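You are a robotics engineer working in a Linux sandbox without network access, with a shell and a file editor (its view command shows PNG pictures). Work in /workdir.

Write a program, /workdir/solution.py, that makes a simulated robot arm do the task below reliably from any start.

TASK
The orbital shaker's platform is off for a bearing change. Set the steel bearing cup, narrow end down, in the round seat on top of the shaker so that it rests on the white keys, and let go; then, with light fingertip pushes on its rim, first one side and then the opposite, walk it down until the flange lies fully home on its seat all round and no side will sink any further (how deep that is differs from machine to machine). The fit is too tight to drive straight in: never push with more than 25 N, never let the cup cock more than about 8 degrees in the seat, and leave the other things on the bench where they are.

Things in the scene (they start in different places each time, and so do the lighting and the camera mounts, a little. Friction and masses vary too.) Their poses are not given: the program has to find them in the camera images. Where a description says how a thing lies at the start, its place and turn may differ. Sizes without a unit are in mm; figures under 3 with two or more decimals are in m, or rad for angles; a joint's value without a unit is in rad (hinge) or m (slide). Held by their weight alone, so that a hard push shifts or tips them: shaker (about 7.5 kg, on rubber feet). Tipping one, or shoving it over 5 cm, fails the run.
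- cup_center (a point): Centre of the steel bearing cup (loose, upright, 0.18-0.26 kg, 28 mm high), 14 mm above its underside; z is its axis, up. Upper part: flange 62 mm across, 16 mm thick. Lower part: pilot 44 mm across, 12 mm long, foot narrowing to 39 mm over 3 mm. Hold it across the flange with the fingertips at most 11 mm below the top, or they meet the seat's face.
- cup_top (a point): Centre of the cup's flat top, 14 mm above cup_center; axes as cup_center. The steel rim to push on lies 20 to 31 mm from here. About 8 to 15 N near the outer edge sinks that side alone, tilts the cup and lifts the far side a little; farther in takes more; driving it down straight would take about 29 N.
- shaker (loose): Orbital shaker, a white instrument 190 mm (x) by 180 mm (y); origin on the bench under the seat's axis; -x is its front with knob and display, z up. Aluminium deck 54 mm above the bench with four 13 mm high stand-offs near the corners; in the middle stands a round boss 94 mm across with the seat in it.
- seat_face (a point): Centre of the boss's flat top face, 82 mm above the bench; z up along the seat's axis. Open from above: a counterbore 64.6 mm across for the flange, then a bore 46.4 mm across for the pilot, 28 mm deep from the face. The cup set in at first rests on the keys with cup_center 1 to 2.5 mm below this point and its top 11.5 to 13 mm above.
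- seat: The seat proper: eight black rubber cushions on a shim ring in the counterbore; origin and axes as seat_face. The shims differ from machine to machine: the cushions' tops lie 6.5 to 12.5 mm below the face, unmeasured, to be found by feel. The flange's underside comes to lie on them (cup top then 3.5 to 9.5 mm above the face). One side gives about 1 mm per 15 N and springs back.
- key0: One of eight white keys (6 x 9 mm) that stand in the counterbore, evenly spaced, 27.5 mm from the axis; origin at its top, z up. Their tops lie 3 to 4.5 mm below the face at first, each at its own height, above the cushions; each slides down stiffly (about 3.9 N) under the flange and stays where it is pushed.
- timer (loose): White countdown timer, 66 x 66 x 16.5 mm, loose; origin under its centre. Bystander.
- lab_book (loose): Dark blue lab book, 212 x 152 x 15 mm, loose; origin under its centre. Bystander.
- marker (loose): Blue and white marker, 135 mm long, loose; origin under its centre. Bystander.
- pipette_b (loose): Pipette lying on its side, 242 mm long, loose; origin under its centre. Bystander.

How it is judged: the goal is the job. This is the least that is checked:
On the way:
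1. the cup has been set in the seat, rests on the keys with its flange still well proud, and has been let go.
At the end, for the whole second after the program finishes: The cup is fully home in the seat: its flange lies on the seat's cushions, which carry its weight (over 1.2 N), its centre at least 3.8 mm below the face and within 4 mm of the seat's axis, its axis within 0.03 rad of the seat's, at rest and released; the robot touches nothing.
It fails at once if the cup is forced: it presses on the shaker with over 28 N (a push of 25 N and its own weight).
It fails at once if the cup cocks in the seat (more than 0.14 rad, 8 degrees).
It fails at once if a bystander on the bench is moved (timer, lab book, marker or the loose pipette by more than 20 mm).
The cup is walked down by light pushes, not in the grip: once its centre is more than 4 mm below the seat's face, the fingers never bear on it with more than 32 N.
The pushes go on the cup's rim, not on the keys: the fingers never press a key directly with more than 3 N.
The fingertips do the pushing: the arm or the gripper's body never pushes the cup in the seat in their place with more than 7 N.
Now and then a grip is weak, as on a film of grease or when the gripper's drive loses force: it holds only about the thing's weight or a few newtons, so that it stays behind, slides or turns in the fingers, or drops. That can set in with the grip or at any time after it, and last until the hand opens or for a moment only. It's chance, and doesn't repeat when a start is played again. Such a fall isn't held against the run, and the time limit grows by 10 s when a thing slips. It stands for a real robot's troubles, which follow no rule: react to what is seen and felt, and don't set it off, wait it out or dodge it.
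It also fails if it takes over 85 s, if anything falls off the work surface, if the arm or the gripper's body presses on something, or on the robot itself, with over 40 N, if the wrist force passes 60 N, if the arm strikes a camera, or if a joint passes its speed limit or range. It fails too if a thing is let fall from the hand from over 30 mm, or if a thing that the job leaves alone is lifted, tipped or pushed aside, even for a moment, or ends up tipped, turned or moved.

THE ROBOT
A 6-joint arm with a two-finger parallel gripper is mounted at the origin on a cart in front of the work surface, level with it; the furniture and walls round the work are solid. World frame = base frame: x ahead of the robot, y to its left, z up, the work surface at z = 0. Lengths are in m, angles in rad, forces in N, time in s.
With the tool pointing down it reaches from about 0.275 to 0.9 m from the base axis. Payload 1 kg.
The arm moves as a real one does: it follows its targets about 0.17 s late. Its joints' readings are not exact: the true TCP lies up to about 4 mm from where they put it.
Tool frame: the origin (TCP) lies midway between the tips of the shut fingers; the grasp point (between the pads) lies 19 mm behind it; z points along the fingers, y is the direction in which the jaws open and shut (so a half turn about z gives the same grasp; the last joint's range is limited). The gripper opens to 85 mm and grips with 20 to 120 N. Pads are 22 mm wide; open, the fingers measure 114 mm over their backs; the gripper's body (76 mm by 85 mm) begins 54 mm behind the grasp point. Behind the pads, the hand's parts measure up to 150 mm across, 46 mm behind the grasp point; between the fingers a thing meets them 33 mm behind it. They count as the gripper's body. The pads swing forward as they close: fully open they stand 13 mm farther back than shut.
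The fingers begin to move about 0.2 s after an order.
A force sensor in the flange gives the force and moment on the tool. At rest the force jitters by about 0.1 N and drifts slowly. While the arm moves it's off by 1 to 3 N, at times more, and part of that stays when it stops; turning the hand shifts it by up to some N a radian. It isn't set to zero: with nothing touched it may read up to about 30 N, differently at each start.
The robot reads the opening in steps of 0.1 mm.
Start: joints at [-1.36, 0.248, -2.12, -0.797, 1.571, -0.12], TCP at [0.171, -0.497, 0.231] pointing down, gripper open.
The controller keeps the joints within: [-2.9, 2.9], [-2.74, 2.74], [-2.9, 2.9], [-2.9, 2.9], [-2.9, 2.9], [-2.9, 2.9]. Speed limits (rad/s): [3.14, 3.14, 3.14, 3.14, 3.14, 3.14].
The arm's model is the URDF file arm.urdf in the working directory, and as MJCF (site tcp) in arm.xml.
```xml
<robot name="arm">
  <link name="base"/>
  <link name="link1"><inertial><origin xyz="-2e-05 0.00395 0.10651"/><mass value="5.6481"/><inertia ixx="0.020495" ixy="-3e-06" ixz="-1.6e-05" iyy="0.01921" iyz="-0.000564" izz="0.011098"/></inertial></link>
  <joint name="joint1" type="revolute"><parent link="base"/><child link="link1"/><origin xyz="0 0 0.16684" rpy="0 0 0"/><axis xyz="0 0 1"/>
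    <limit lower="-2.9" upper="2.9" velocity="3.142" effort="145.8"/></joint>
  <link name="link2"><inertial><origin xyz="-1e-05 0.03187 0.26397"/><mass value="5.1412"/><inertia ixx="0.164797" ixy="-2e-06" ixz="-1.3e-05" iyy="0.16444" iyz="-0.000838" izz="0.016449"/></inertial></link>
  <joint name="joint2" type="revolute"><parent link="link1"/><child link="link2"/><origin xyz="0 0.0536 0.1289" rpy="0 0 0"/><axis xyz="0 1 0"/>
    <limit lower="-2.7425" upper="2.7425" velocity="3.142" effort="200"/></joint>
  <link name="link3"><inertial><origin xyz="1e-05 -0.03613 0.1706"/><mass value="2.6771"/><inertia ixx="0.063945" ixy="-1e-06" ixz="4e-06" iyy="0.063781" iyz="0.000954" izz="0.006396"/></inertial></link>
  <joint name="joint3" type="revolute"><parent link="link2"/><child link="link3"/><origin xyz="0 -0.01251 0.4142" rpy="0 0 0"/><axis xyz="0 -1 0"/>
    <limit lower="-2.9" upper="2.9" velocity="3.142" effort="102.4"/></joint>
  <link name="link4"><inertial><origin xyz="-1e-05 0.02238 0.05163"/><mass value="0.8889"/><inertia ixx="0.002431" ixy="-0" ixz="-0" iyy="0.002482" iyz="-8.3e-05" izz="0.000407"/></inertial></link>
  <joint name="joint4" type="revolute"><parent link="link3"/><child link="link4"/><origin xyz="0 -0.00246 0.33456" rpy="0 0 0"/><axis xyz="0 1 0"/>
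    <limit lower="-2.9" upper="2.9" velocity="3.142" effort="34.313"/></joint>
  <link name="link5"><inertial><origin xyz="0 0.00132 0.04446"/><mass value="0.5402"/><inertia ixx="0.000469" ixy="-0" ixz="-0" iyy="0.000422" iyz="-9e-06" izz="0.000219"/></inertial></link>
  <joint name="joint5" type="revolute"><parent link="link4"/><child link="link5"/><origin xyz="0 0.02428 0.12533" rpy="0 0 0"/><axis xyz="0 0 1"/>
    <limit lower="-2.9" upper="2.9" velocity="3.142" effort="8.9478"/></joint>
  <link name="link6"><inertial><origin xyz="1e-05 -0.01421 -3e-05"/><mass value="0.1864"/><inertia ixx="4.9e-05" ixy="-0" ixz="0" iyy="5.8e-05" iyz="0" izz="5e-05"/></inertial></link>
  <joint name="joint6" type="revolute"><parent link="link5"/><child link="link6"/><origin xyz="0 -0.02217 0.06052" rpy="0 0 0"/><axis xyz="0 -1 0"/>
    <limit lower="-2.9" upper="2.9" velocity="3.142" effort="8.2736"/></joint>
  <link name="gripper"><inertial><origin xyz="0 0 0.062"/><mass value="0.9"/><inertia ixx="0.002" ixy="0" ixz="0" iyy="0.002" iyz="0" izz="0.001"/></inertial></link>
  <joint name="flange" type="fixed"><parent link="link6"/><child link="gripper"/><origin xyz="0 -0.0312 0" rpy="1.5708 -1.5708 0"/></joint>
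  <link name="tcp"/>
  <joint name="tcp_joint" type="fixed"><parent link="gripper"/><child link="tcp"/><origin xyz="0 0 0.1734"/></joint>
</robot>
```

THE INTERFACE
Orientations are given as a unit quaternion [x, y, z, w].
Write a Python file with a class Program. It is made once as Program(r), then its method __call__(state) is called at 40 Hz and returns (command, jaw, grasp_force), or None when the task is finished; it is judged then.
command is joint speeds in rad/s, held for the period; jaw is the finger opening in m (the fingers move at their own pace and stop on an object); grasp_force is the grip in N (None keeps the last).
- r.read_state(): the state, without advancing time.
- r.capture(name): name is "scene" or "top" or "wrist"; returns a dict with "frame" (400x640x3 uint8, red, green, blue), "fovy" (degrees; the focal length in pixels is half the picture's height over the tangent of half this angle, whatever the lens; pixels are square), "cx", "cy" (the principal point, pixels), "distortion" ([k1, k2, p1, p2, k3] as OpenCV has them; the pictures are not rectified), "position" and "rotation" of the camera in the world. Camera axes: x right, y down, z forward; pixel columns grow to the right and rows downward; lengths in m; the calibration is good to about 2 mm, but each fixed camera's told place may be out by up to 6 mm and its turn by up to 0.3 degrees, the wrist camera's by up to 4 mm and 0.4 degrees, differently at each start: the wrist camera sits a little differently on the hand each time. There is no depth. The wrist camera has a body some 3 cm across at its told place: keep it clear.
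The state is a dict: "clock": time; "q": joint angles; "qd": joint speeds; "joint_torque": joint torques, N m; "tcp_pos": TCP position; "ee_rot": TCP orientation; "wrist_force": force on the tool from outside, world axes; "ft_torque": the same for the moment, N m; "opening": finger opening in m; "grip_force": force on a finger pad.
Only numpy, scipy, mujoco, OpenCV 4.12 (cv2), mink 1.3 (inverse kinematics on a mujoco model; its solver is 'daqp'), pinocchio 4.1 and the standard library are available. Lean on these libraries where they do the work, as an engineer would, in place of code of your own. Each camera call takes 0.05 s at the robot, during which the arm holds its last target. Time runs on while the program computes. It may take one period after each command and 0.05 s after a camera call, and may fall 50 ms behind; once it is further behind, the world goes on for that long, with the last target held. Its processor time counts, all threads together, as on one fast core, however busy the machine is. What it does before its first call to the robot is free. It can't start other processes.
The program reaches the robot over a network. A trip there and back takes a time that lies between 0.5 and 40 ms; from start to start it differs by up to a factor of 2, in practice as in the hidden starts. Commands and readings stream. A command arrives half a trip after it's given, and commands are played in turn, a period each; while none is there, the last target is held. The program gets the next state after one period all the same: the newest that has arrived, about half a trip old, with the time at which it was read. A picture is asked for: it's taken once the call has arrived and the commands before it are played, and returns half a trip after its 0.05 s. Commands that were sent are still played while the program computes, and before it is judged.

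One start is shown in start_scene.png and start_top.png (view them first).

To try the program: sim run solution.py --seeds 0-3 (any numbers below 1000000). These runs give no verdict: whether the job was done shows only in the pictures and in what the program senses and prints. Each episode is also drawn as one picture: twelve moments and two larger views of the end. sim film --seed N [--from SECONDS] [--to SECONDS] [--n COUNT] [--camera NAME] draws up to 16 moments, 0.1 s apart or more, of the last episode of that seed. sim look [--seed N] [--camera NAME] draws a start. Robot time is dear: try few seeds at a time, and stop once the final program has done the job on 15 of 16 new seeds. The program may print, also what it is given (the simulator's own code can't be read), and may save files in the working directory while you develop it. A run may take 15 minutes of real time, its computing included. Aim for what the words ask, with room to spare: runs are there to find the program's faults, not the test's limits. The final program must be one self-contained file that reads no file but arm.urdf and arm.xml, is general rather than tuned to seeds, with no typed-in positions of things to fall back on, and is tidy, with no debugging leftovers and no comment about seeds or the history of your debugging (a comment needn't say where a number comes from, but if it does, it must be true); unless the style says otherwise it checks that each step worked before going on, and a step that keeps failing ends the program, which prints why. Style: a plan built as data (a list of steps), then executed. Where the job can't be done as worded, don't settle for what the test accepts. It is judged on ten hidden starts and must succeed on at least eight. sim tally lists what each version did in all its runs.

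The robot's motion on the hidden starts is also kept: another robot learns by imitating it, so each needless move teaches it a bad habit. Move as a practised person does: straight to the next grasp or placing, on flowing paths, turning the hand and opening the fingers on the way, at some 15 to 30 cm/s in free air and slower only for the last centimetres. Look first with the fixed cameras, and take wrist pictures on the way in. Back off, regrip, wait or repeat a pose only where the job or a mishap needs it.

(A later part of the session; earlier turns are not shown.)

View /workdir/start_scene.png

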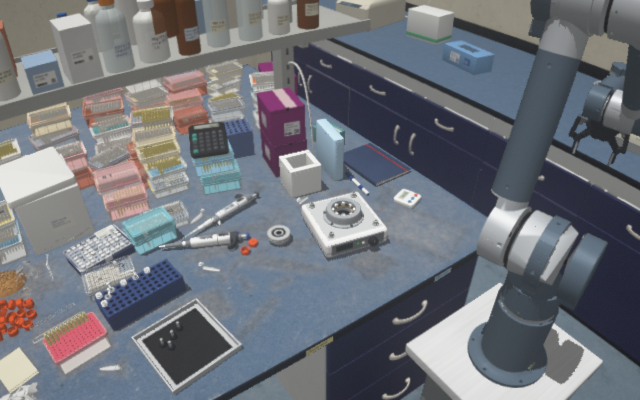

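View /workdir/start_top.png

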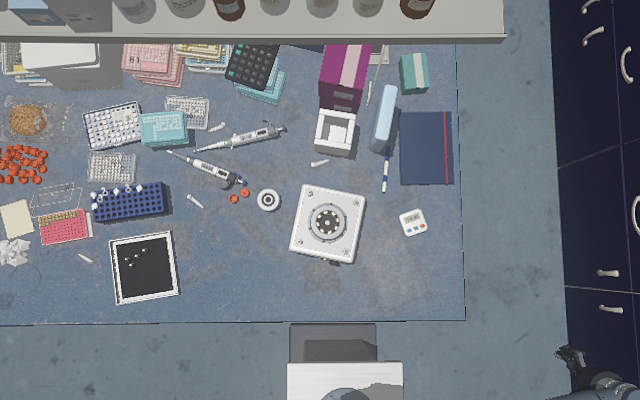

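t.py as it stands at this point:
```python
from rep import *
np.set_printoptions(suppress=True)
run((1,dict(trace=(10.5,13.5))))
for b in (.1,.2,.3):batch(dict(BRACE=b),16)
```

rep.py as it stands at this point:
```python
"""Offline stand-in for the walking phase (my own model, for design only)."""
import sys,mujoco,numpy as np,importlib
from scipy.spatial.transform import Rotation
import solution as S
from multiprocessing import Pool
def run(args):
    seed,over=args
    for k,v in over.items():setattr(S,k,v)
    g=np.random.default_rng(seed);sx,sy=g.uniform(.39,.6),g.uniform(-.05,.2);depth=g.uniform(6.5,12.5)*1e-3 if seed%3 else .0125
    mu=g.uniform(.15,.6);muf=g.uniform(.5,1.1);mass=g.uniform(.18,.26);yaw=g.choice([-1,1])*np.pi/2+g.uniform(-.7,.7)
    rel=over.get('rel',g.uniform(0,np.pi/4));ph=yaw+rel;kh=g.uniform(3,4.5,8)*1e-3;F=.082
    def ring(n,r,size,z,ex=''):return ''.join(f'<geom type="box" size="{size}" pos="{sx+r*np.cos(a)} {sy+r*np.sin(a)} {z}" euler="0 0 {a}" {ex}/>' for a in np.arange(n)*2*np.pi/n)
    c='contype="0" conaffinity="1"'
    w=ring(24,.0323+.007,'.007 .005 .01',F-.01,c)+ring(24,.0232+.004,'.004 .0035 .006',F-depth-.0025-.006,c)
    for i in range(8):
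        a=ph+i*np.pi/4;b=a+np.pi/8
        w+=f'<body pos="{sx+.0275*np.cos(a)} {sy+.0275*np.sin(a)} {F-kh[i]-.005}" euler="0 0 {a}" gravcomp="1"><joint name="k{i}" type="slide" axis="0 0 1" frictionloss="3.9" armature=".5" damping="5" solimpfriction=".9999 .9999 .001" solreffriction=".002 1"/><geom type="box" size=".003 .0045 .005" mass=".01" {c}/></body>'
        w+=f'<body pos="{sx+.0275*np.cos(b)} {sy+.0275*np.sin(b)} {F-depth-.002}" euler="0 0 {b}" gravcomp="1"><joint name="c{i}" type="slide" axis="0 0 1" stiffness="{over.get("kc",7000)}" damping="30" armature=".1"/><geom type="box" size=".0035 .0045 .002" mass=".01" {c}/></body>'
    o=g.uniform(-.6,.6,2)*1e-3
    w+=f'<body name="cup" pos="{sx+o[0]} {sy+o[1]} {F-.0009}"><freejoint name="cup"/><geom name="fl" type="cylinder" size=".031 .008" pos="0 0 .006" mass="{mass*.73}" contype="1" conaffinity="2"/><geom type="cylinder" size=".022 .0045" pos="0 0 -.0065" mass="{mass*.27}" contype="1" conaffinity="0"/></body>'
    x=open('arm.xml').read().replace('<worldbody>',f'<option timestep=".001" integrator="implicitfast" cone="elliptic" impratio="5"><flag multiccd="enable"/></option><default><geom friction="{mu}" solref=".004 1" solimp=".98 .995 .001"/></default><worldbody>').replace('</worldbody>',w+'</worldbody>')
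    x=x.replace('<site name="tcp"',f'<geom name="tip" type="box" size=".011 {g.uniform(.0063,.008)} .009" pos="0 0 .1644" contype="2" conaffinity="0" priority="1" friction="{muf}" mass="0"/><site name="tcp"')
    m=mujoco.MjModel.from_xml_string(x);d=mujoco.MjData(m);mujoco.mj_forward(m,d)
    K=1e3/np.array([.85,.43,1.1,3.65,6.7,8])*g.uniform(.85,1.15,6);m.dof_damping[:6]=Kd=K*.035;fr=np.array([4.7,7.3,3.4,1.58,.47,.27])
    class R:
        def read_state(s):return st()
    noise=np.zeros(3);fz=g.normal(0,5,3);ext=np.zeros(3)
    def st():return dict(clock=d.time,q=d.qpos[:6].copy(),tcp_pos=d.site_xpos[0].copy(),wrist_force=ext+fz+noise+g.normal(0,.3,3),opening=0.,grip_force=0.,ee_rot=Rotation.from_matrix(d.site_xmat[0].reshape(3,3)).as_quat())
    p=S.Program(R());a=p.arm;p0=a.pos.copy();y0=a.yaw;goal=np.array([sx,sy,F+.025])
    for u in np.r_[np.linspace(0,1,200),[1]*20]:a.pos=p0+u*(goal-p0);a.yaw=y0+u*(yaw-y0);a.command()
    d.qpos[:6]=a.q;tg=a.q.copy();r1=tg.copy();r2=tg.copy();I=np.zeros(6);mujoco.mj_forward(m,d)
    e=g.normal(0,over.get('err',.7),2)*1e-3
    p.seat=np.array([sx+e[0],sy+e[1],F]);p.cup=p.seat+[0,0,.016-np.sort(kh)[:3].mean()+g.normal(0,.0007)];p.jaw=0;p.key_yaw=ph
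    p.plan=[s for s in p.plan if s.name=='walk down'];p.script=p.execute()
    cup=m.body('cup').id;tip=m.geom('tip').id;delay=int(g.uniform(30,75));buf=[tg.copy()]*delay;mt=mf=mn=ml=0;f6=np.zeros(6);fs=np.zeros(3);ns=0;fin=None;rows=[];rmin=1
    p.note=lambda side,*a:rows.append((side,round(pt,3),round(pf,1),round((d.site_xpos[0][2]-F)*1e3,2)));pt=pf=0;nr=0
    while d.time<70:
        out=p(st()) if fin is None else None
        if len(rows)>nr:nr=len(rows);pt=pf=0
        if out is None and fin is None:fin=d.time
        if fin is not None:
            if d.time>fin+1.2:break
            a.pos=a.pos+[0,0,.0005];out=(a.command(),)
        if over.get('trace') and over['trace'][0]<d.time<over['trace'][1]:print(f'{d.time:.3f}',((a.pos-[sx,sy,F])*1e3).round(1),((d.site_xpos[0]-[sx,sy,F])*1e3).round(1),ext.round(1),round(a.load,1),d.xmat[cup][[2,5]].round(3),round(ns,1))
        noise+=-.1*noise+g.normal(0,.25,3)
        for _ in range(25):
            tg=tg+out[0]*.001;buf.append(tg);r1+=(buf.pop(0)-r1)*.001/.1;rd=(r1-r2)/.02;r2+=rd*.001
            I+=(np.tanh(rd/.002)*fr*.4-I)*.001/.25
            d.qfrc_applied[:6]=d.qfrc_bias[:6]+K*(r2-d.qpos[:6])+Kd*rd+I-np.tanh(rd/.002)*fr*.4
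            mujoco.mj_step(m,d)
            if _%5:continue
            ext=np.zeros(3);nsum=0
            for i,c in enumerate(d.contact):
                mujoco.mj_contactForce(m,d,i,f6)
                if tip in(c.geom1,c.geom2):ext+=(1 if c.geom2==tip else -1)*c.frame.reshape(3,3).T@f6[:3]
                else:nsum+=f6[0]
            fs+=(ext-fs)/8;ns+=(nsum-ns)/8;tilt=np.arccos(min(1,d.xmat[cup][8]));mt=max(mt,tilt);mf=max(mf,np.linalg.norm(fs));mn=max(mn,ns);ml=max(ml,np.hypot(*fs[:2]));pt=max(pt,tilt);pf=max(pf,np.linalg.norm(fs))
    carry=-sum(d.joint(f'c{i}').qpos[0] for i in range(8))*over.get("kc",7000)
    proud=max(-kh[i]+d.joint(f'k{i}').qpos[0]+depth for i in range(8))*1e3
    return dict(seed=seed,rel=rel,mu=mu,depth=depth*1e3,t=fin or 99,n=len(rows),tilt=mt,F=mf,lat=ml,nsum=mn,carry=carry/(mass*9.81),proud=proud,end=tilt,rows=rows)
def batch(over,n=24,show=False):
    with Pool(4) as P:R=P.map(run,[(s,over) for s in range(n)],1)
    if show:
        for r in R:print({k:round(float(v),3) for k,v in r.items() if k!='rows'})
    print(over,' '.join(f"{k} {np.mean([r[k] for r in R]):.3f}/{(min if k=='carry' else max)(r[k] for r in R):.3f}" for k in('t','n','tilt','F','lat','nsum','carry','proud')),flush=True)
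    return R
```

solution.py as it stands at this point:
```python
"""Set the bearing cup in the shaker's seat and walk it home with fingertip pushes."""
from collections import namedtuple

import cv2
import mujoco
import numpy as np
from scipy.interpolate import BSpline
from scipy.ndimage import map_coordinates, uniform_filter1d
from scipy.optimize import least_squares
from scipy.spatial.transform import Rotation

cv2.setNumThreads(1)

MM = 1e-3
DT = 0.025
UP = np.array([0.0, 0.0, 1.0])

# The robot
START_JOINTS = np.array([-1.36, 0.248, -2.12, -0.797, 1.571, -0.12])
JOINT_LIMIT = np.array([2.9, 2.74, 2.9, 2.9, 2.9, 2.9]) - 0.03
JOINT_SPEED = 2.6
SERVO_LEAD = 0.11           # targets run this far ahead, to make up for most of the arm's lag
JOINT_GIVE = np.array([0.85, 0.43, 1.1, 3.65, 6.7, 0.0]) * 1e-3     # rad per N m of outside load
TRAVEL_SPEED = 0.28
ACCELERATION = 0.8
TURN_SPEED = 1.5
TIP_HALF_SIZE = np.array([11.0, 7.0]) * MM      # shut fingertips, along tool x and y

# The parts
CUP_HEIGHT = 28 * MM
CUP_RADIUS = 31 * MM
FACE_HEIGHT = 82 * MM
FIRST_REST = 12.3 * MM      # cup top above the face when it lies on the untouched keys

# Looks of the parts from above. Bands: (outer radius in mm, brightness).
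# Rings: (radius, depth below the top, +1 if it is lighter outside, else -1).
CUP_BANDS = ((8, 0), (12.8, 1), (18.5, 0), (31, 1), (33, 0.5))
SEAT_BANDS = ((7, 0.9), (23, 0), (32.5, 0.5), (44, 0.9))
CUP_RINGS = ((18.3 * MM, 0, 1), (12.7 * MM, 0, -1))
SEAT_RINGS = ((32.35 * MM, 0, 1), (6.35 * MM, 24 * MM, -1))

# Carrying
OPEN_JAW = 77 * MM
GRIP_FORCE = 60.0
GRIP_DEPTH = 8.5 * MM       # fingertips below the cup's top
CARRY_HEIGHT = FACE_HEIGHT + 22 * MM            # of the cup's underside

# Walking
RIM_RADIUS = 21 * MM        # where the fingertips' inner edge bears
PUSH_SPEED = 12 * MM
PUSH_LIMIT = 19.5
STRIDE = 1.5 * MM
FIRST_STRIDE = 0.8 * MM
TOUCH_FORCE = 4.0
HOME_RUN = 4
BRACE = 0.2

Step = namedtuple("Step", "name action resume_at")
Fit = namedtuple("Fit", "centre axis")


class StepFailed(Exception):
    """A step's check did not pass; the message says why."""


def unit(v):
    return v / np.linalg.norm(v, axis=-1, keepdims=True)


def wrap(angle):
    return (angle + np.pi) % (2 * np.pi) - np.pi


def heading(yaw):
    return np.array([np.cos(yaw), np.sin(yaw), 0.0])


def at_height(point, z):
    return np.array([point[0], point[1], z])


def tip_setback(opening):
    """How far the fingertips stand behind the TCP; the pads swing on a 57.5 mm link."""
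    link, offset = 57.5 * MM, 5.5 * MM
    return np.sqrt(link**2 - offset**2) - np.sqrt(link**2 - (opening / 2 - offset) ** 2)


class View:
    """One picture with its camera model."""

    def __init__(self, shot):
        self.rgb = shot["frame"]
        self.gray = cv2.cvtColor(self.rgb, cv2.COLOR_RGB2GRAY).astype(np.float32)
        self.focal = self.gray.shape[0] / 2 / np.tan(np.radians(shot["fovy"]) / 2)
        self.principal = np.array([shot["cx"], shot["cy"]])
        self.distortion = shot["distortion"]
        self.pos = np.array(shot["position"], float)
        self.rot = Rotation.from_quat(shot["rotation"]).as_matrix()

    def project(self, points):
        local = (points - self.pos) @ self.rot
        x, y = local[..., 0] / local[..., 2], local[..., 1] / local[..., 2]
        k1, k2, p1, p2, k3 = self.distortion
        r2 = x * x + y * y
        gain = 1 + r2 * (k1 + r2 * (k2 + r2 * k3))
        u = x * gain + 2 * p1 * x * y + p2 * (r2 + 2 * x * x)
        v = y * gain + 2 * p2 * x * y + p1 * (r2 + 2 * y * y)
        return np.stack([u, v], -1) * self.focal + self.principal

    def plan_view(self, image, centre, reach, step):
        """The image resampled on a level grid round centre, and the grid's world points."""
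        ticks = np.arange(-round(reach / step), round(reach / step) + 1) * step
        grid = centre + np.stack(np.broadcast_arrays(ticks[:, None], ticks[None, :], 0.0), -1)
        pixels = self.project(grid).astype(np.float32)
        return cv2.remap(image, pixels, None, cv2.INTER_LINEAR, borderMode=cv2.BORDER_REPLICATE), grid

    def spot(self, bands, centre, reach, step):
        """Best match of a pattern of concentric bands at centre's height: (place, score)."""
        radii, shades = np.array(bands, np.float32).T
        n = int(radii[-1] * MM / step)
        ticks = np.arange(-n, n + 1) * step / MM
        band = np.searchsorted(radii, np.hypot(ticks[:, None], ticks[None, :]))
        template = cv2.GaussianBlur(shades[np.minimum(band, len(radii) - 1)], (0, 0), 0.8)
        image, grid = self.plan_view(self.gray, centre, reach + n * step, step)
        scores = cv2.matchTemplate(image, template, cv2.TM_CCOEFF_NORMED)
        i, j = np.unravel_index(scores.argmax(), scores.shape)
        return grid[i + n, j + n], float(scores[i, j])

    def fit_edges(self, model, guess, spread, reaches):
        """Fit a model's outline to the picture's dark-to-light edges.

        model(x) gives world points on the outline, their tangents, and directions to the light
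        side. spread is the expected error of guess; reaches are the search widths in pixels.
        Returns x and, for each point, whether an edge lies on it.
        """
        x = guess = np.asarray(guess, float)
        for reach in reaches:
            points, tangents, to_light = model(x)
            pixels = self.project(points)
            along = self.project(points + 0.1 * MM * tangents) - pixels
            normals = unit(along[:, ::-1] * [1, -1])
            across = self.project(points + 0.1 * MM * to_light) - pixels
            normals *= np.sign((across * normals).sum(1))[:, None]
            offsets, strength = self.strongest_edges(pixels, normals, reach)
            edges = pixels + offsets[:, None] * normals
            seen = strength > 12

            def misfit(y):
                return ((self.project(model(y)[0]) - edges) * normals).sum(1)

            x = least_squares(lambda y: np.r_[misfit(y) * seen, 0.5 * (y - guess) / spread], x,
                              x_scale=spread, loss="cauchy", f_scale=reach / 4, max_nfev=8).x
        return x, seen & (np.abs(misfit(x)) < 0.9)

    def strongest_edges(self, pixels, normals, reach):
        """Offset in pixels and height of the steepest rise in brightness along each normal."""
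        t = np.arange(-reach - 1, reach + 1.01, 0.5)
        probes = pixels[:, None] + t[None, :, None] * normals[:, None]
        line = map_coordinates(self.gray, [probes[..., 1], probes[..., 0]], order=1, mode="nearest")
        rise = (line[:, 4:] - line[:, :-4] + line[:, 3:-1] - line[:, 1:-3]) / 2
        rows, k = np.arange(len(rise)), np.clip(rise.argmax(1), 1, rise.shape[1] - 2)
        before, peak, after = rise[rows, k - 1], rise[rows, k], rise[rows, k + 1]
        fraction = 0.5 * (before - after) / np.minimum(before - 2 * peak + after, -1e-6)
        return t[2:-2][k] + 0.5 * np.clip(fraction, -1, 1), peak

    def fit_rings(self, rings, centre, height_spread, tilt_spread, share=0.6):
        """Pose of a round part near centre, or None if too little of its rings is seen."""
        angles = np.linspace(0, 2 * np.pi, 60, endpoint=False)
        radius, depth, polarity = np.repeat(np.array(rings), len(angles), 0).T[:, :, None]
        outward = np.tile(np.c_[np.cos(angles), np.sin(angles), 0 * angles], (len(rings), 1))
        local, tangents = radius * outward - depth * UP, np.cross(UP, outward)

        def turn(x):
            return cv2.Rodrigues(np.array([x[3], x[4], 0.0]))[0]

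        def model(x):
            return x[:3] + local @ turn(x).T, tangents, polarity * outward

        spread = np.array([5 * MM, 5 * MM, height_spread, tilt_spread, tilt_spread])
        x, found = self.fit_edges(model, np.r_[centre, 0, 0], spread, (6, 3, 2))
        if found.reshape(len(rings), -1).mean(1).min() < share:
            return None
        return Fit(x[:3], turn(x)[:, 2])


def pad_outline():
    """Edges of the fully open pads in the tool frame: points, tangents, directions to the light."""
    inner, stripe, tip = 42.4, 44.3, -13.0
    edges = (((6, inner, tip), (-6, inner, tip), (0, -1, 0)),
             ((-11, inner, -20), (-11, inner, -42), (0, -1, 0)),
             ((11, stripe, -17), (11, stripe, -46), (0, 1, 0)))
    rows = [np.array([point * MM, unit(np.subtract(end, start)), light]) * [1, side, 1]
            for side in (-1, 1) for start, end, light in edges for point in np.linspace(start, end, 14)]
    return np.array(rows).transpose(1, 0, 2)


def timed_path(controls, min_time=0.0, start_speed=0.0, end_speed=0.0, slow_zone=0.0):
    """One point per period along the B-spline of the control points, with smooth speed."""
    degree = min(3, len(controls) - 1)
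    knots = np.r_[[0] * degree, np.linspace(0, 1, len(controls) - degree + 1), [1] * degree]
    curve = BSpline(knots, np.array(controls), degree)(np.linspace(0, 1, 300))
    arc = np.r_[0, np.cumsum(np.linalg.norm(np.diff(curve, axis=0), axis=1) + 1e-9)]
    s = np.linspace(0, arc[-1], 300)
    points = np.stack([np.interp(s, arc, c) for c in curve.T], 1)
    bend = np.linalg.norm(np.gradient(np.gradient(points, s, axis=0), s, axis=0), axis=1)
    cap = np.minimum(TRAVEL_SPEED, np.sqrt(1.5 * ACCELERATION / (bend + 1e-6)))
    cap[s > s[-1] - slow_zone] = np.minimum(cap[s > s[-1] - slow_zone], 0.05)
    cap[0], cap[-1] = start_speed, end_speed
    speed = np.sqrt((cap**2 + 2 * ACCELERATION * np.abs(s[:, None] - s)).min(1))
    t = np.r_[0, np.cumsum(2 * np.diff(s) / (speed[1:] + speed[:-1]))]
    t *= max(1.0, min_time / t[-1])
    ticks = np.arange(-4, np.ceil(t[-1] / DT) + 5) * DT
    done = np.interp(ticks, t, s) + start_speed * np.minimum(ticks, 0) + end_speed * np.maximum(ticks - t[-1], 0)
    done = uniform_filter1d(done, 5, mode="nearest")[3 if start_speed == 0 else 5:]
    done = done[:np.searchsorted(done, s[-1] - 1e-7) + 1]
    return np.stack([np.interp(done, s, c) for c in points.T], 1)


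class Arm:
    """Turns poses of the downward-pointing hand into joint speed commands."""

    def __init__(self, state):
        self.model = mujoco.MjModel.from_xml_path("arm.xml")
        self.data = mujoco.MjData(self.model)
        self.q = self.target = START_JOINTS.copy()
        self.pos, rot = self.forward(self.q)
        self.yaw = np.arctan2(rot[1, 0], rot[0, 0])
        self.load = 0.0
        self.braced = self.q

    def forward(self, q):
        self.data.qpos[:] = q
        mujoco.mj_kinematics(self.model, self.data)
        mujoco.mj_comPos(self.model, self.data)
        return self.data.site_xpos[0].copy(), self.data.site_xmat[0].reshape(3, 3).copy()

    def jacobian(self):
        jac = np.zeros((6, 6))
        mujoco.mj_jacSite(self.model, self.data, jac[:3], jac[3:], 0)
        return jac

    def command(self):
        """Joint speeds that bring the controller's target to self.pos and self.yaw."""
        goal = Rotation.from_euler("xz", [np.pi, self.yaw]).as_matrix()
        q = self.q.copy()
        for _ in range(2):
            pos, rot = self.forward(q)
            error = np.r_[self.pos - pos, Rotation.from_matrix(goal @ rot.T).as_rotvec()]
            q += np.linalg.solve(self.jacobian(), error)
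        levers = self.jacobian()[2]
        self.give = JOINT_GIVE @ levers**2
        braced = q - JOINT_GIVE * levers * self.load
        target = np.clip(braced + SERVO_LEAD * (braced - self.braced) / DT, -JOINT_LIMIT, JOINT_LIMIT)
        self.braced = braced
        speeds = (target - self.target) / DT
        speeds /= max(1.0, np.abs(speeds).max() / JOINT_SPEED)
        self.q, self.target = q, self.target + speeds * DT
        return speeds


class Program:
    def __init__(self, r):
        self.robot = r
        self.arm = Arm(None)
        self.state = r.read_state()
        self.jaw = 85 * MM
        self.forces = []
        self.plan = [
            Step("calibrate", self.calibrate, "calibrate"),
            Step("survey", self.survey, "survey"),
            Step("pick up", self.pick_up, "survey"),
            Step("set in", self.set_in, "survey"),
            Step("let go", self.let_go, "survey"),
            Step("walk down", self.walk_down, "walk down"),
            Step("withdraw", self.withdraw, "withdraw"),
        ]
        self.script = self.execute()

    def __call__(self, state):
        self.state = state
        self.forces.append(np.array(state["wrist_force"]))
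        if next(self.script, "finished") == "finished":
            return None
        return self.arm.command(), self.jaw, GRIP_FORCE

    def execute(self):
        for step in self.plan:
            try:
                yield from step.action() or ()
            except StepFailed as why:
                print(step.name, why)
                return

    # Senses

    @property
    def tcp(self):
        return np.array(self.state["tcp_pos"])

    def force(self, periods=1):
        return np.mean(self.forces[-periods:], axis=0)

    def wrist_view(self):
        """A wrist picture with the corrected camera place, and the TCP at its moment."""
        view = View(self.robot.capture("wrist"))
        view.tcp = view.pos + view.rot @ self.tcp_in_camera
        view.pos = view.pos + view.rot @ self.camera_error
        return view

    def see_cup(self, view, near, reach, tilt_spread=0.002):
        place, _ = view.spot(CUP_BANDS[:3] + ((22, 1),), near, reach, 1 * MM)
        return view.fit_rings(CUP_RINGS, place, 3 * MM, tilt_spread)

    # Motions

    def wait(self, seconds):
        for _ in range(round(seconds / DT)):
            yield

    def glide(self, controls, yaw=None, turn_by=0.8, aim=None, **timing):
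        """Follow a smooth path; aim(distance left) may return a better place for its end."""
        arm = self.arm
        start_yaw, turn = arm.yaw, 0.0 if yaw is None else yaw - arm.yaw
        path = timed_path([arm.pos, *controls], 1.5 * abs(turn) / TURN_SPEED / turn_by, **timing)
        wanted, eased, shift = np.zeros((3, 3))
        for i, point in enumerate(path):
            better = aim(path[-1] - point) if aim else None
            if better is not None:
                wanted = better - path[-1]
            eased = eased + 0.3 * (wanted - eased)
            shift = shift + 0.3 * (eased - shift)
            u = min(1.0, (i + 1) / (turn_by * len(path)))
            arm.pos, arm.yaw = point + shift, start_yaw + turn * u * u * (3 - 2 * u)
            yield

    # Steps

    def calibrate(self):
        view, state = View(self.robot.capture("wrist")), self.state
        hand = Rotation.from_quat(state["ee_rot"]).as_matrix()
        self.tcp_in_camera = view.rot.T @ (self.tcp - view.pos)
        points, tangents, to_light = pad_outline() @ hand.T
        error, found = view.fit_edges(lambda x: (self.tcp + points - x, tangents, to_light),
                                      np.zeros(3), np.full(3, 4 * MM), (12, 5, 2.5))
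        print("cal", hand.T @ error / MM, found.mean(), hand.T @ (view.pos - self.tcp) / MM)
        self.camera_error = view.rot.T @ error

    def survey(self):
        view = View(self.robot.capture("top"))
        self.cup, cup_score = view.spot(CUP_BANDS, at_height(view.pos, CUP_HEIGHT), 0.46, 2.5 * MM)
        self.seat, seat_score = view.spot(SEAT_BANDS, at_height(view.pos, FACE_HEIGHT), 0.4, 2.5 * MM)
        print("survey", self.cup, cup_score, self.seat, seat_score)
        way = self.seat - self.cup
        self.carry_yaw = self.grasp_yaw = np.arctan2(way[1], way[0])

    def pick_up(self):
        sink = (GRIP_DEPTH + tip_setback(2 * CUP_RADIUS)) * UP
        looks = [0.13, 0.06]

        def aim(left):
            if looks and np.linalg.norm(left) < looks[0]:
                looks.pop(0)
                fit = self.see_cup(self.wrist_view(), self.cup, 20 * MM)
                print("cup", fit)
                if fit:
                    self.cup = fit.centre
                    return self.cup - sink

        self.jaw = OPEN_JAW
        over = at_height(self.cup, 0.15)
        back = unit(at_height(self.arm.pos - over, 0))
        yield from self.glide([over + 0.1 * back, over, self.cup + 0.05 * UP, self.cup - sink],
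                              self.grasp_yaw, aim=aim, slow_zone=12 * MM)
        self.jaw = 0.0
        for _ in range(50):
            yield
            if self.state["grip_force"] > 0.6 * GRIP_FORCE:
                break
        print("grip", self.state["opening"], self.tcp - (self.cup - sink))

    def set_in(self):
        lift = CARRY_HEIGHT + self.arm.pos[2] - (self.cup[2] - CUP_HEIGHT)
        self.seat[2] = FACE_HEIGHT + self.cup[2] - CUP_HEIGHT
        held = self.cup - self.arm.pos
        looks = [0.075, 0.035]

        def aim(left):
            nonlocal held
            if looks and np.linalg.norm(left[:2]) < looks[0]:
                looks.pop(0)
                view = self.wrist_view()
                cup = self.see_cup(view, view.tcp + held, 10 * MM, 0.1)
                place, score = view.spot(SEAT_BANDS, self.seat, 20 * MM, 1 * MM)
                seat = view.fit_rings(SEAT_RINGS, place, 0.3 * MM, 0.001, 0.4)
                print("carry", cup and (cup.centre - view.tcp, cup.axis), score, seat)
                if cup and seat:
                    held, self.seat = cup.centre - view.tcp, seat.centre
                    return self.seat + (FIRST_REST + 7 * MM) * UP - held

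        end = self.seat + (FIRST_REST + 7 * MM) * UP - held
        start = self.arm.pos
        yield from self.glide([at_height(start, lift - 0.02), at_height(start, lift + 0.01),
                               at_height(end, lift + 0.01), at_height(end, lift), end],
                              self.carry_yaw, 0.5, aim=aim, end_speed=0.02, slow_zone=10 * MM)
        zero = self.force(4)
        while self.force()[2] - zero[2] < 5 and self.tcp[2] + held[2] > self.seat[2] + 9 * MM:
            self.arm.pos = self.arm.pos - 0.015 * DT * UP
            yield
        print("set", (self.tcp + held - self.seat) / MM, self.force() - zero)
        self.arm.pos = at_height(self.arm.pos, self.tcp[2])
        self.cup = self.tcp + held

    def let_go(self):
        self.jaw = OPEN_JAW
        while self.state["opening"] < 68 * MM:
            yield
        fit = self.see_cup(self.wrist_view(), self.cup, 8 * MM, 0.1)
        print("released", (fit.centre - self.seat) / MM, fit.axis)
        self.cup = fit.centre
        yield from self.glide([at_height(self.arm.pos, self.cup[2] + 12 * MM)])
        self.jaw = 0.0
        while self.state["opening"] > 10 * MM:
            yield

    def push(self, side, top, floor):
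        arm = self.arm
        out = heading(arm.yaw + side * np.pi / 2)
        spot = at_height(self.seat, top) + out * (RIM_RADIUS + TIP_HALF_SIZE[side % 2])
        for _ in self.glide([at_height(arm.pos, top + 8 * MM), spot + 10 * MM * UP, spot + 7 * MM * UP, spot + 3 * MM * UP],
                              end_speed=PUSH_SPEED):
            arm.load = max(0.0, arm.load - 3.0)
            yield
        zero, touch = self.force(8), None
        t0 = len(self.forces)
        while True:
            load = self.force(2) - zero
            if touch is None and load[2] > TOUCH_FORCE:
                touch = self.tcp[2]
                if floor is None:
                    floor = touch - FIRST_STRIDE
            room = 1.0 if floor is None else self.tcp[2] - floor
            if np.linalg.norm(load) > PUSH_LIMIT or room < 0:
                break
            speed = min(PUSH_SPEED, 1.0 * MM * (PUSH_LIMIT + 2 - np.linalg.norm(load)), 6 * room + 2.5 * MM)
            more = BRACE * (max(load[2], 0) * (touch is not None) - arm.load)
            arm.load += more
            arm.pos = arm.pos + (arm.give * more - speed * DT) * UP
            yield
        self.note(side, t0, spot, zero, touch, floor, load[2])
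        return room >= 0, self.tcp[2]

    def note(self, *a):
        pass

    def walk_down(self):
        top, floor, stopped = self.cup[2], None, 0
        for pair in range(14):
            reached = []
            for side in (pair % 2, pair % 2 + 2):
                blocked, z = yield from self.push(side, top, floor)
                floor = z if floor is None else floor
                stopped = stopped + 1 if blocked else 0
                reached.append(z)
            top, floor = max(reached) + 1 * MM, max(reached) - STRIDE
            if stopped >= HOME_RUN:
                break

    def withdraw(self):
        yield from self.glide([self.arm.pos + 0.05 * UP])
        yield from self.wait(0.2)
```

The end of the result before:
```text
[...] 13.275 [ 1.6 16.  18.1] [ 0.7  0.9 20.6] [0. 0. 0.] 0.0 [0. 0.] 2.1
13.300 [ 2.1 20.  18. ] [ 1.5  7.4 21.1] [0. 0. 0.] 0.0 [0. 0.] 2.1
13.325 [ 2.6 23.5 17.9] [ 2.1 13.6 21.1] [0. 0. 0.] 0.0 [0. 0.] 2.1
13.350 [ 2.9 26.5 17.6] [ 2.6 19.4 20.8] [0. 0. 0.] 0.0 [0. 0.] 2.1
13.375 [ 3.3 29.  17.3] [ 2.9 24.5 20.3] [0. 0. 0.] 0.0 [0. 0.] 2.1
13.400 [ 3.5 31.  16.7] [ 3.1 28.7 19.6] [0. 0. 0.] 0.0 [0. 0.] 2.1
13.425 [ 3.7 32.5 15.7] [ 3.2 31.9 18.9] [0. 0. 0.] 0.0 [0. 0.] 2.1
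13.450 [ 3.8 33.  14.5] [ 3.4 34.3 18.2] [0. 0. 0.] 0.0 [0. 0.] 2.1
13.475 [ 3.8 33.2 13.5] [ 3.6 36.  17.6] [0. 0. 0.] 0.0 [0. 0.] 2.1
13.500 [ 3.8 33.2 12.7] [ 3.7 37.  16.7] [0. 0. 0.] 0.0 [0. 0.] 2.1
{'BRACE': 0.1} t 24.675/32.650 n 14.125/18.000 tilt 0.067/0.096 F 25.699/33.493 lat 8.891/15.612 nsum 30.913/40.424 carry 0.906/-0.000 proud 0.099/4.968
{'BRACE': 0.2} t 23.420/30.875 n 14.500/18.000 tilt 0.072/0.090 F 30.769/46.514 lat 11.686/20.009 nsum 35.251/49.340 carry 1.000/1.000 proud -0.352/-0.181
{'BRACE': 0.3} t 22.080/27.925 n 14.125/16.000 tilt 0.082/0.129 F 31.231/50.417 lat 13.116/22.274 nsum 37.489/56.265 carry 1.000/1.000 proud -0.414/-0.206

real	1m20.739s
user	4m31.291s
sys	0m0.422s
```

```bash
cd /workdir; export OMP_NUM_THREADS=1 OPENBLAS_NUM_THREADS=1; python - <<'E'
s=open('/workdir/solution.py').read()
a=s.index("    def push(");b=s.index("    def note(")
s=s[:a]+'''    def push(self, side, top, floor):
        arm = self.arm
        out = heading(arm.yaw + side * np.pi / 2)
        spot = at_height(self.seat, top) + out * (RIM_RADIUS + TIP_HALF_SIZE[side % 2])
        for _ in self.glide([at_height(arm.pos, top + 8 * MM), spot + 10 * MM * UP, spot + 7 * MM * UP, spot + 2 * MM * UP],
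                              end_speed=PUSH_SPEED, acceleration=HOP_ACCELERATION):
            arm.load = max(0.0, arm.load - 3.0)
            yield
        zero, touch, z = self.force(8), None, self.tcp[2]
        t0 = len(self.forces)
        while True:
            load = self.force(2) - zero
            sunk, z = z - self.tcp[2], self.tcp[2]
            if touch is None and load[2] > TOUCH_FORCE:
                touch = z
                if floor is None:
                    floor = touch - FIRST_STRIDE
            room = 1.0 if floor is None else z - floor
            if np.linalg.norm(load) > PUSH_LIMIT or room < 0:
                break
            speed = min(PUSH_SPEED, GAIN * MM * (PUSH_LIMIT + 3 - np.linalg.norm(load)), 6 * room + 2.5 * MM)
            if touch is None:
                arm.pos = arm.pos - speed * DT * UP
            else:
                arm.pos = arm.pos - sunk * UP
                arm.load += (speed * DT - sunk) / arm.give
            yield
        self.note(side, t0, spot, zero, touch, floor, load[2])
        return room >= 0, z

'''+s[b:]
s=s.replace("BRACE = 0.2","GAIN = 0.8\nHOP_ACCELERATION = 0.4").replace("PUSH_SPEED = 12","PUSH_SPEED = 10").replace("SERVO_LEAD = 0.11 ","SERVO_LEAD = 0.08 ")
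s=s.replace("slow_zone=0.0):","slow_zone=0.0, acceleration=ACCELERATION):").replace("1.5 * ACCELERATION /","1.5 * acceleration /").replace("2 * ACCELERATION *","2 * acceleration *")
open('/workdir/solution.py','w').write(s)
s=open('/workdir/rep.py').read()
s=s.replace('priority="1" friction','priority="1" solref=".01 1" solimp=".95 .99 .001" friction').replace('solref=".004 1" solimp=".98 .995 .001"','solref=".006 1" solimp=".97 .995 .001"')
open('/workdir/rep.py','w').write(s)
E
cat > t.py <<'E'
from rep import *
np.set_printoptions(suppress=True)
run((1,dict(trace=(14,16.5))))
batch({},16,True)
for b in (0.,.04):batch(dict(SERVO_LEAD=b),16)
E
time python t.py
```

```text
14.025 [27.5 -2.1  9.5] [28.  -2.3 10.9] [0. 0. 0.] 0.0 [-0.005  0.011] 2.1
14.050 [27.5 -2.1  9.2] [28.1 -2.4 10.8] [0. 0. 0.] 0.0 [-0.005  0.011] 2.1
14.075 [27.5 -2.1  9. ] [28.2 -2.5 10.5] [0. 0. 0.] 0.0 [-0.005  0.011] 2.1
14.100 [27.5 -2.1  8.7] [28.2 -2.5 10.2] [0. 0. 0.] 0.0 [-0.005  0.011] 2.1
14.125 [27.5 -2.1  8.5] [28.1 -2.5  9.8] [0. 0. 0.] 0.0 [-0.005  0.011] 2.1
14.150 [27.5 -2.1  8.2] [28.  -2.5  9.4] [0. 0. 0.] 0.0 [-0.005  0.011] 2.1
14.175 [27.5 -2.1  8. ] [28.  -2.6  9.1] [-0.9 -1.1  2.8] 0.0 [-0.002  0.004] 3.2
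14.200 [27.5 -2.1  7.8] [28.1 -2.6  9. ] [-2.9 -1.3  5.5] 0.3 [0.001 0.001] 5.2
14.225 [27.5 -2.1  7.8] [28.1 -2.6  8.9] [-3.6 -1.6  6.6] 0.8 [0.001 0.002] 6.7
14.250 [27.5 -2.1  7.7] [28.1 -2.6  8.9] [-3.3 -1.4  6.2] 1.4 [0.002 0.002] 7.5
14.275 [27.5 -2.1  7.7] [28.2 -2.6  8.8] [-3.1 -2.1  5.9] 2.0 [0.002 0.002] 7.8
14.300 [27.5 -2.1  7.6] [28.3 -2.5  8.8] [-4.7 -1.8  7.3] 2.5 [0.004 0.002] 9.2
14.325 [27.5 -2.1  7.6] [28.4 -2.5  8.8] [-3.7 -1.8  6.1] 3.1 [0.005 0.001] 9.8
14.350 [27.5 -2.1  7.6] [28.4 -2.5  8.7] [-3.6 -1.6  7.7] 3.7 [0.006 0.001] 10.2
14.375 [27.5 -2.1  7.5] [28.4 -2.5  8.7] [-3.3 -1.4  8.2] 4.3 [0.006 0.001] 11.0
14.400 [27.5 -2.1  7.5] [28.4 -2.5  8.7] [-3.3 -1.5  9.1] 4.9 [0.006 0.001] 11.7
14.425 [27.5 -2.1  7.5] [28.4 -2.4  8.6] [-3.  -1.6  9.2] 5.6 [0.007 0.001] 12.2
14.450 [27.5 -2.1  7.5] [28.5 -2.4  8.6] [-3.  -1.5 10. ] 6.2 [0.007 0.001] 12.7
14.475 [27.5 -2.1  7.5] [28.5 -2.4  8.6] [-2.8 -1.4 10.5] 6.9 [0.007 0.001] 13.2
14.500 [27.5 -2.1  7.4] [28.5 -2.4  8.6] [-2.3 -1.6 10.5] 7.5 [0.007 0.001] 13.8
14.525 [27.5 -2.1  7.4] [28.5 -2.4  8.6] [-2.3 -1.4 11.6] 8.1 [0.007 0.001] 14.2
14.550 [27.5 -2.1  7.4] [28.5 -2.4  8.6] [-2.  -1.1 12.1] 8.7 [0.007 0.001] 14.6
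14.575 [27.5 -2.1  7.4] [28.5 -2.4  8.6] [-1.7 -1.5 12.1] 9.2 [0.007 0.001] 15.0
14.600 [27.5 -2.1  7.4] [28.5 -2.4  8.5] [-1.5 -0.8 13.3] 9.7 [0.007 0.001] 15.4
14.625 [27.5 -2.1  7.4] [28.5 -2.4  8.5] [-1.4 -1.  13.6] 10.2 [0.007 0.001] 15.6
14.650 [27.5 -2.1  7.3] [28.5 -2.4  8.5] [-1.1 -1.4 13.3] 10.7 [0.008 0.001] 15.7
14.675 [27.5 -2.1  7.3] [28.5 -2.4  8.5] [-0.8 -0.8 14.2] 11.2 [0.008 0.001] 15.9
14.700 [27.5 -2.1  7.3] [28.6 -2.4  8.5] [-0.9 -1.5 14.1] 11.6 [0.008 0.001] 16.0
14.725 [27.5 -2.1  7.3] [28.6 -2.4  8.4] [-0.9 -1.  15.3] 12.1 [0.009 0.001] 16.4
14.750 [27.5 -2.1  7.3] [28.6 -2.4  8.4] [-0.5 -0.8 15.5] 12.5 [0.009 0.001] 16.9
14.775 [27.5 -2.1  7.2] [28.6 -2.4  8.4] [-0.5 -0.9 15.9] 12.8 [0.009 0.001] 17.5
14.800 [27.5 -2.1  7.2] [28.6 -2.3  8.4] [-1.  -1.1 16. ] 13.2 [0.009 0.001] 18.1
14.825 [27.5 -2.1  7.2] [28.6 -2.3  8.4] [-0.9 -1.1 17.1] 13.5 [0.009 0.001] 18.6
14.850 [27.5 -2.1  7.2] [28.6 -2.3  8.3] [-0.7 -1.  17.3] 13.7 [0.009 0.001] 19.0
14.875 [27.5 -2.1  7.2] [28.6 -2.3  8.3] [-0.4 -0.9 17.2] 14.0 [0.009 0.001] 19.2
14.900 [27.5 -2.1  7.2] [28.6 -2.3  8.3] [-0.4 -0.9 17.5] 14.3 [0.009 0.001] 19.4
14.925 [27.5 -2.1  7.1] [28.6 -2.3  8.3] [-0.3 -0.8 17.9] 14.5 [0.009 0.001] 19.5
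14.950 [27.5 -2.1  7.1] [28.6 -2.3  8.3] [-0.2 -0.9 18.2] 14.7 [0.009 0.   ] 19.8
14.975 [27.5 -2.1  7.1] [28.6 -2.3  8.2] [ 0.7 -0.5 17.9] 14.9 [0.01 0.  ] 19.4
15.000 [27.5 -2.1  7. ] [28.6 -2.3  8.2] [ 0.9 -0.7 17.4] 15.1 [0.011 0.   ] 19.5
15.025 [27.5 -2.1  7. ] [28.6 -2.3  8.2] [ 0.6 -0.3 18.7] 15.3 [0.011 0.   ] 20.4
15.050 [27.5 -2.1  7. ] [28.6 -2.3  8.2] [ 0.6 -0.4 18.9] 15.5 [0.011 0.   ] 20.5
15.075 [27.5 -2.1  7. ] [28.6 -2.3  8.2] [ 0.6 -0.4 19.1] 15.7 [0.011 0.   ] 20.7
15.100 [27.5 -2.1  7. ] [28.6 -2.3  8.2] [-0.4 -0.6 19.9] 15.8 [0.011 0.   ] 21.3
15.125 [27.5 -2.1  7. ] [28.6 -2.3  8.1] [-0.3 -0.7 20.1] 12.8 [0.012 0.   ] 21.6
15.150 [27.5 -2.1  7.1] [28.6 -2.3  8.1] [-0.6 -0.9 20.6] 9.8 [0.012 0.   ] 22.2
15.175 [27.5 -2.1  7.3] [28.6 -2.3  8.1] [ 2.8 -0.1 22.4] 6.8 [0.012 0.   ] 22.7
15.200 [27.5 -2.1  7.7] [28.6 -2.3  8. ] [-2.  -1.3 25.6] 3.8 [0.013 0.   ] 25.1
15.225 [27.3 -2.1  8.4] [28.6 -2.3  8. ] [-1.4 -1.1 20.9] 0.8 [ 0.014 -0.   ] 26.1
15.250 [27.1 -2.1  9.2] [28.6 -2.3  8.1] [-0.7 -0.9 16. ] 0.0 [ 0.013 -0.001] 23.7
15.275 [26.6 -2.  10.2] [28.6 -2.3  8.3] [ 1.  -0.1  9.6] 0.0 [ 0.011 -0.   ] 19.0
15.300 [25.7 -1.9 11.3] [28.5 -2.3  8.5] [2.4 0.5 3.4] 0.0 [ 0.007 -0.001] 13.3
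15.325 [24.5 -1.7 12.3] [28.2 -2.4  8.7] [0. 0. 0.] 0.0 [0.007 0.   ] 8.2
15.350 [22.9 -1.5 13.3] [27.8 -2.6  9.1] [0. 0. 0.] 0.0 [0.008 0.001] 5.2
15.375 [21.1 -1.3 14.3] [27.2 -2.7  9.6] [0. 0. 0.] 0.0 [0.008 0.001] 3.7
15.400 [18.9 -1.  15.1] [26.4 -2.7 10.5] [0. 0. 0.] 0.0 [0.008 0.001] 2.9
15.425 [16.4 -0.7 15.9] [25.3 -2.6 11.7] [0. 0. 0.] 0.0 [0.008 0.001] 2.5
15.450 [13.6 -0.3 16.5] [23.6 -2.4 12.9] [0. 0. 0.] 0.0 [0.008 0.001] 2.3
15.475 [10.5  0.1 17.1] [21.6 -2.1 14.1] [0. 0. 0.] 0.0 [0.008 0.001] 2.2
15.500 [ 7.2  0.5 17.5] [19.2 -1.7 15.1] [0. 0. 0.] 0.0 [0.008 0.001] 2.2
15.525 [ 3.7  0.9 17.9] [16.6 -1.2 16.1] [0. 0. 0.] 0.0 [0.008 0.001] 2.1
15.550 [ 0.1  1.4 18.2] [13.7 -0.7 16.9] [0. 0. 0.] 0.0 [0.008 0.001] 2.1
15.575 [-3.4  1.8 18.4] [10.6 -0.2 17.6] [0. 0. 0.] 0.0 [0.008 0.001] 2.1
15.600 [-6.9  2.3 18.5] [ 7.1  0.3 18. ] [0. 0. 0.] 0.0 [0.008 0.001] 2.1
15.625 [-10.1   2.7  18.5] [ 3.5  0.8 18.3] [0. 0. 0.] 0.0 [0.008 0.001] 2.1
15.650 [-13.    3.1  18.5] [-0.3  1.3 18.4] [0. 0. 0.] 0.0 [0.008 0.001] 2.1
15.675 [-15.8   3.4  18.4] [-4.1  1.8 18.5] [0. 0. 0.] 0.0 [0.008 0.001] 2.1
15.700 [-18.2   3.7  18.3] [-7.8  2.2 18.5] [0. 0. 0.] 0.0 [0.008 0.001] 2.1
15.725 [-20.5   4.   18.2] [-11.2   2.7  18.4] [0. 0. 0.] 0.0 [0.008 0.001] 2.1
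15.750 [-22.4   4.3  18. ] [-14.4   3.1  18.3] [0. 0. 0.] 0.0 [0.008 0.001] 2.1
15.775 [-24.1   4.5  17.7] [-17.2   3.5  18.2] [0. 0. 0.] 0.0 [0.008 0.001] 2.1
15.800 [-25.5   4.7  17.2] [-19.6   3.9  18.1] [0. 0. 0.] 0.0 [0.008 0.001] 2.1
15.825 [-26.7   4.8  16.6] [-21.7   4.2  17.9] [0. 0. 0.] 0.0 [0.008 0.001] 2.1
15.850 [-27.5   4.9  15.7] [-23.5   4.5  17.8] [0. 0. 0.] 0.0 [0.008 0.001] 2.1
15.875 [-27.9   5.   14.7] [-25.    4.7  17.5] [0. 0. 0.] 0.0 [0.008 0.001] 2.1
15.900 [-28.    5.   13.7] [-26.2   4.9  17.4] [0. 0. 0.] 0.0 [0.008 0.001] 2.1
15.925 [-28.    5.   12.9] [-27.1   5.1  17.2] [0. 0. 0.] 0.0 [0.008 0.001] 2.1
15.950 [-28.    5.   12.3] [-27.6   5.2  16.9] [0. 0. 0.] 0.0 [0.008 0.001] 2.1
15.975 [-28.    5.   11.8] [-27.8   5.3  16.2] [0. 0. 0.] 0.0 [0.008 0.001] 2.1
16.000 [-28.    5.   11.7] [-27.8   5.4  15.2] [0. 0. 0.] 0.0 [0.008 0.001] 2.1
16.025 [-28.    5.   11.5] [-27.8   5.3  14. ] [0. 0. 0.] 0.0 [0.008 0.001] 2.1
16.050 [-28.    5.   11.2] [-27.9   5.2  12.8] [0. 0. 0.] 0.0 [0.008 0.001] 2.1
16.075 [-28.   5.  11.] [-28.    5.1  11.8] [0. 0. 0.] 0.0 [0.008 0.001] 2.1
16.100 [-28.    5.   10.7] [-28.2   5.   11.1] [0. 0. 0.] 0.0 [0.008 0.001] 2.1
16.125 [-28.    5.   10.5] [-28.3   5.   10.8] [0. 0. 0.] 0.0 [0.008 0.001] 2.1
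16.150 [-28.    5.   10.2] [-28.4   5.   10.7] [0. 0. 0.] 0.0 [0.008 0.001] 2.1
16.175 [-28.   5.  10.] [-28.3   5.1  10.8] [0. 0. 0.] 0.0 [0.008 0.001] 2.1
16.200 [-28.    5.    9.7] [-28.2   5.3  10.9] [0. 0. 0.] 0.0 [0.008 0.001] 2.1
16.225 [-28.    5.    9.5] [-28.1   5.4  10.9] [0. 0. 0.] 0.0 [0.008 0.001] 2.1
16.250 [-28.    5.    9.2] [-28.    5.5  10.8] [0. 0. 0.] 0.0 [0.008 0.001] 2.1
16.275 [-28.   5.   9.] [-27.9   5.5  10.5] [0. 0. 0.] 0.0 [0.008 0.001] 2.1
16.300 [-28.    5.    8.7] [-27.9   5.5  10.2] [0. 0. 0.] 0.0 [0.008 0.001] 2.1
16.325 [-28.    5.    8.5] [-28.    5.4   9.8] [0. 0. 0.] 0.0 [0.008 0.001] 2.1
16.350 [-28.    5.    8.2] [-28.1   5.3   9.4] [0. 0. 0.] 0.0 [0.008 0.001] 2.1
16.375 [-28.   5.   8.] [-28.1   5.3   9. ] [0. 0. 0.] 0.0 [0.008 0.001] 2.1
16.400 [-28.    5.    7.7] [-28.2   5.2   8.7] [-3.3 -0.7  5. ] 0.0 [0.003 0.   ] 3.9
16.425 [-28.    5.    7.6] [-28.2   5.2   8.6] [-6.4 -1.5 10.3] 0.3 [ 0. -0.] 10.3
16.450 [-28.    5.    7.6] [-28.2   5.2   8.6] [-6.1 -1.5  9.6] 1.0 [ 0. -0.] 13.6
16.475 [-28.    5.    7.6] [-28.2   5.3   8.6] [-7.  -1.8 10.7] 1.6 [ 0. -0.] 15.5
16.500 [-28.    5.    7.5] [-28.2   5.3   8.5] [-8.3 -2.1 13.2] 2.1 [-0. -0.] 18.5
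{'seed': 0.0, 'rel': 0.573, 'mu': 0.168, 'depth': 12.5, 't': 37.725, 'n': 18.0, 'tilt': 0.069, 'F': 23.98, 'lat': 6.383, 'nsum': 33.362, 'carry': 1.0, 'proud': -0.214, 'end': 0.0}
{'seed': 1.0, 'rel': 0.432, 'mu': 0.577, 'depth': 7.365, 't': 21.2, 'n': 10.0, 'tilt': 0.062, 'F': 23.185, 'lat': 7.918, 'nsum': 31.578, 'carry': 1.0, 'proud': -0.124, 'end': 0.0}
{'seed': 2.0, 'rel': 0.216, 'mu': 0.191, 'depth': 11.385, 't': 26.35, 'n': 14.0, 'tilt': 0.057, 'F': 22.741, 'lat': 7.124, 'nsum': 31.586, 'carry': 1.0, 'proud': -0.126, 'end': 0.0}
{'seed': 3.0, 'rel': 0.125, 'mu': 0.511, 'depth': 12.5, 't': 35.125, 'n': 18.0, 'tilt': 0.051, 'F': 24.22, 'lat': 8.063, 'nsum': 28.618, 'carry': 1.0, 'proud': -0.095, 'end': 0.0}
{'seed': 4.0, 'rel': 0.685, 'mu': 0.186, 'depth': 12.357, 't': 38.725, 'n': 18.0, 'tilt': 0.048, 'F': 22.151, 'lat': 11.961, 'nsum': 31.563, 'carry': 0.781, 'proud': -0.015, 'end': 0.0}
{'seed': 5.0, 'rel': 0.038, 'mu': 0.279, 'depth': 9.592, 't': 27.275, 'n': 12.0, 'tilt': 0.06, 'F': 23.32, 'lat': 5.934, 'nsum': 27.91, 'carry': 1.0, 'proud': -0.22, 'end': 0.0}
{'seed': 6.0, 'rel': 0.259, 'mu': 0.316, 'depth': 12.5, 't': 35.425, 'n': 18.0, 'tilt': 0.064, 'F': 22.624, 'lat': 9.751, 'nsum': 30.614, 'carry': 0.537, 'proud': 0.06, 'end': 0.002}
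{'seed': 7.0, 'rel': 0.626, 'mu': 0.251, 'depth': 11.154, 't': 40.425, 'n': 18.0, 'tilt': 0.042, 'F': 24.298, 'lat': 8.538, 'nsum': 33.904, 'carry': 1.0, 'proud': -0.22, 'end': 0.0}
{'seed': 8.0, 'rel': 0.084, 'mu': 0.505, 'depth': 8.412, 't': 29.05, 'n': 14.0, 'tilt': 0.047, 'F': 23.054, 'lat': 9.465, 'nsum': 31.745, 'carry': 1.0, 'proud': -0.103, 'end': 0.0}
{'seed': 9.0, 'rel': 0.721, 'mu': 0.421, 'depth': 12.5, 't': 36.05, 'n': 16.0, 'tilt': 0.072, 'F': 24.266, 'lat': 8.628, 'nsum': 32.122, 'carry': 1.0, 'proud': -0.16, 'end': 0.0}
{'seed': 10.0, 'rel': 0.334, 'mu': 0.217, 'depth': 11.471, 't': 33.425, 'n': 16.0, 'tilt': 0.056, 'F': 22.713, 'lat': 10.859, 'nsum': 31.874, 'carry': 1.0, 'proud': -0.085, 'end': 0.0}
{'seed': 11.0, 'rel': 0.745, 'mu': 0.163, 'depth': 10.109, 't': 23.15, 'n': 12.0, 'tilt': 0.063, 'F': 22.007, 'lat': 4.65, 'nsum': 27.107, 'carry': 1.0, 'proud': -0.127, 'end': 0.0}
{'seed': 12.0, 'rel': 0.09, 'mu': 0.235, 'depth': 12.5, 't': 34.075, 'n': 18.0, 'tilt': 0.061, 'F': 22.786, 'lat': 8.494, 'nsum': 29.443, 'carry': 1.0, 'proud': -0.096, 'end': 0.0}
{'seed': 13.0, 'rel': 0.715, 'mu': 0.268, 'depth': 11.366, 't': 30.325, 'n': 14.0, 'tilt': 0.079, 'F': 22.636, 'lat': 5.514, 'nsum': 27.776, 'carry': 1.0, 'proud': -0.131, 'end': 0.0}
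{'seed': 14.0, 'rel': 0.367, 'mu': 0.537, 'depth': 10.716, 't': 36.9, 'n': 18.0, 'tilt': 0.055, 'F': 22.662, 'lat': 11.743, 'nsum': 30.113, 'carry': 0.836, 'proud': -0.019, 'end': 0.0}
{'seed': 15.0, 'rel': 0.271, 'mu': 0.305, 'depth': 12.5, 't': 32.825, 'n': 16.0, 'tilt': 0.095, 'F': 22.239, 'lat': 5.057, 'nsum': 31.215, 'carry': 1.0, 'proud': -0.139, 'end': 0.0}
{} t 32.378/40.425 n 15.625/18.000 tilt 0.061/0.095 F 23.055/24.298 lat 8.130/11.961 nsum 30.658/33.904 carry 0.947/0.537 proud -0.113/0.060
{'SERVO_LEAD': 0.0} t 33.633/46.125 n 17.125/22.000 tilt 0.055/0.066 F 25.370/31.836 lat 11.669/17.278 nsum 34.793/43.541 carry 0.878/0.000 proud -0.080/0.309
{'SERVO_LEAD': 0.04} t 32.892/41.125 n 16.125/20.000 tilt 0.057/0.079 F 23.910/25.052 lat 9.582/13.150 nsum 31.734/35.878 carry 0.916/0.474 proud -0.089/0.134

real	1m53.190s
user	6m40.162s
sys	0m0.406s
```

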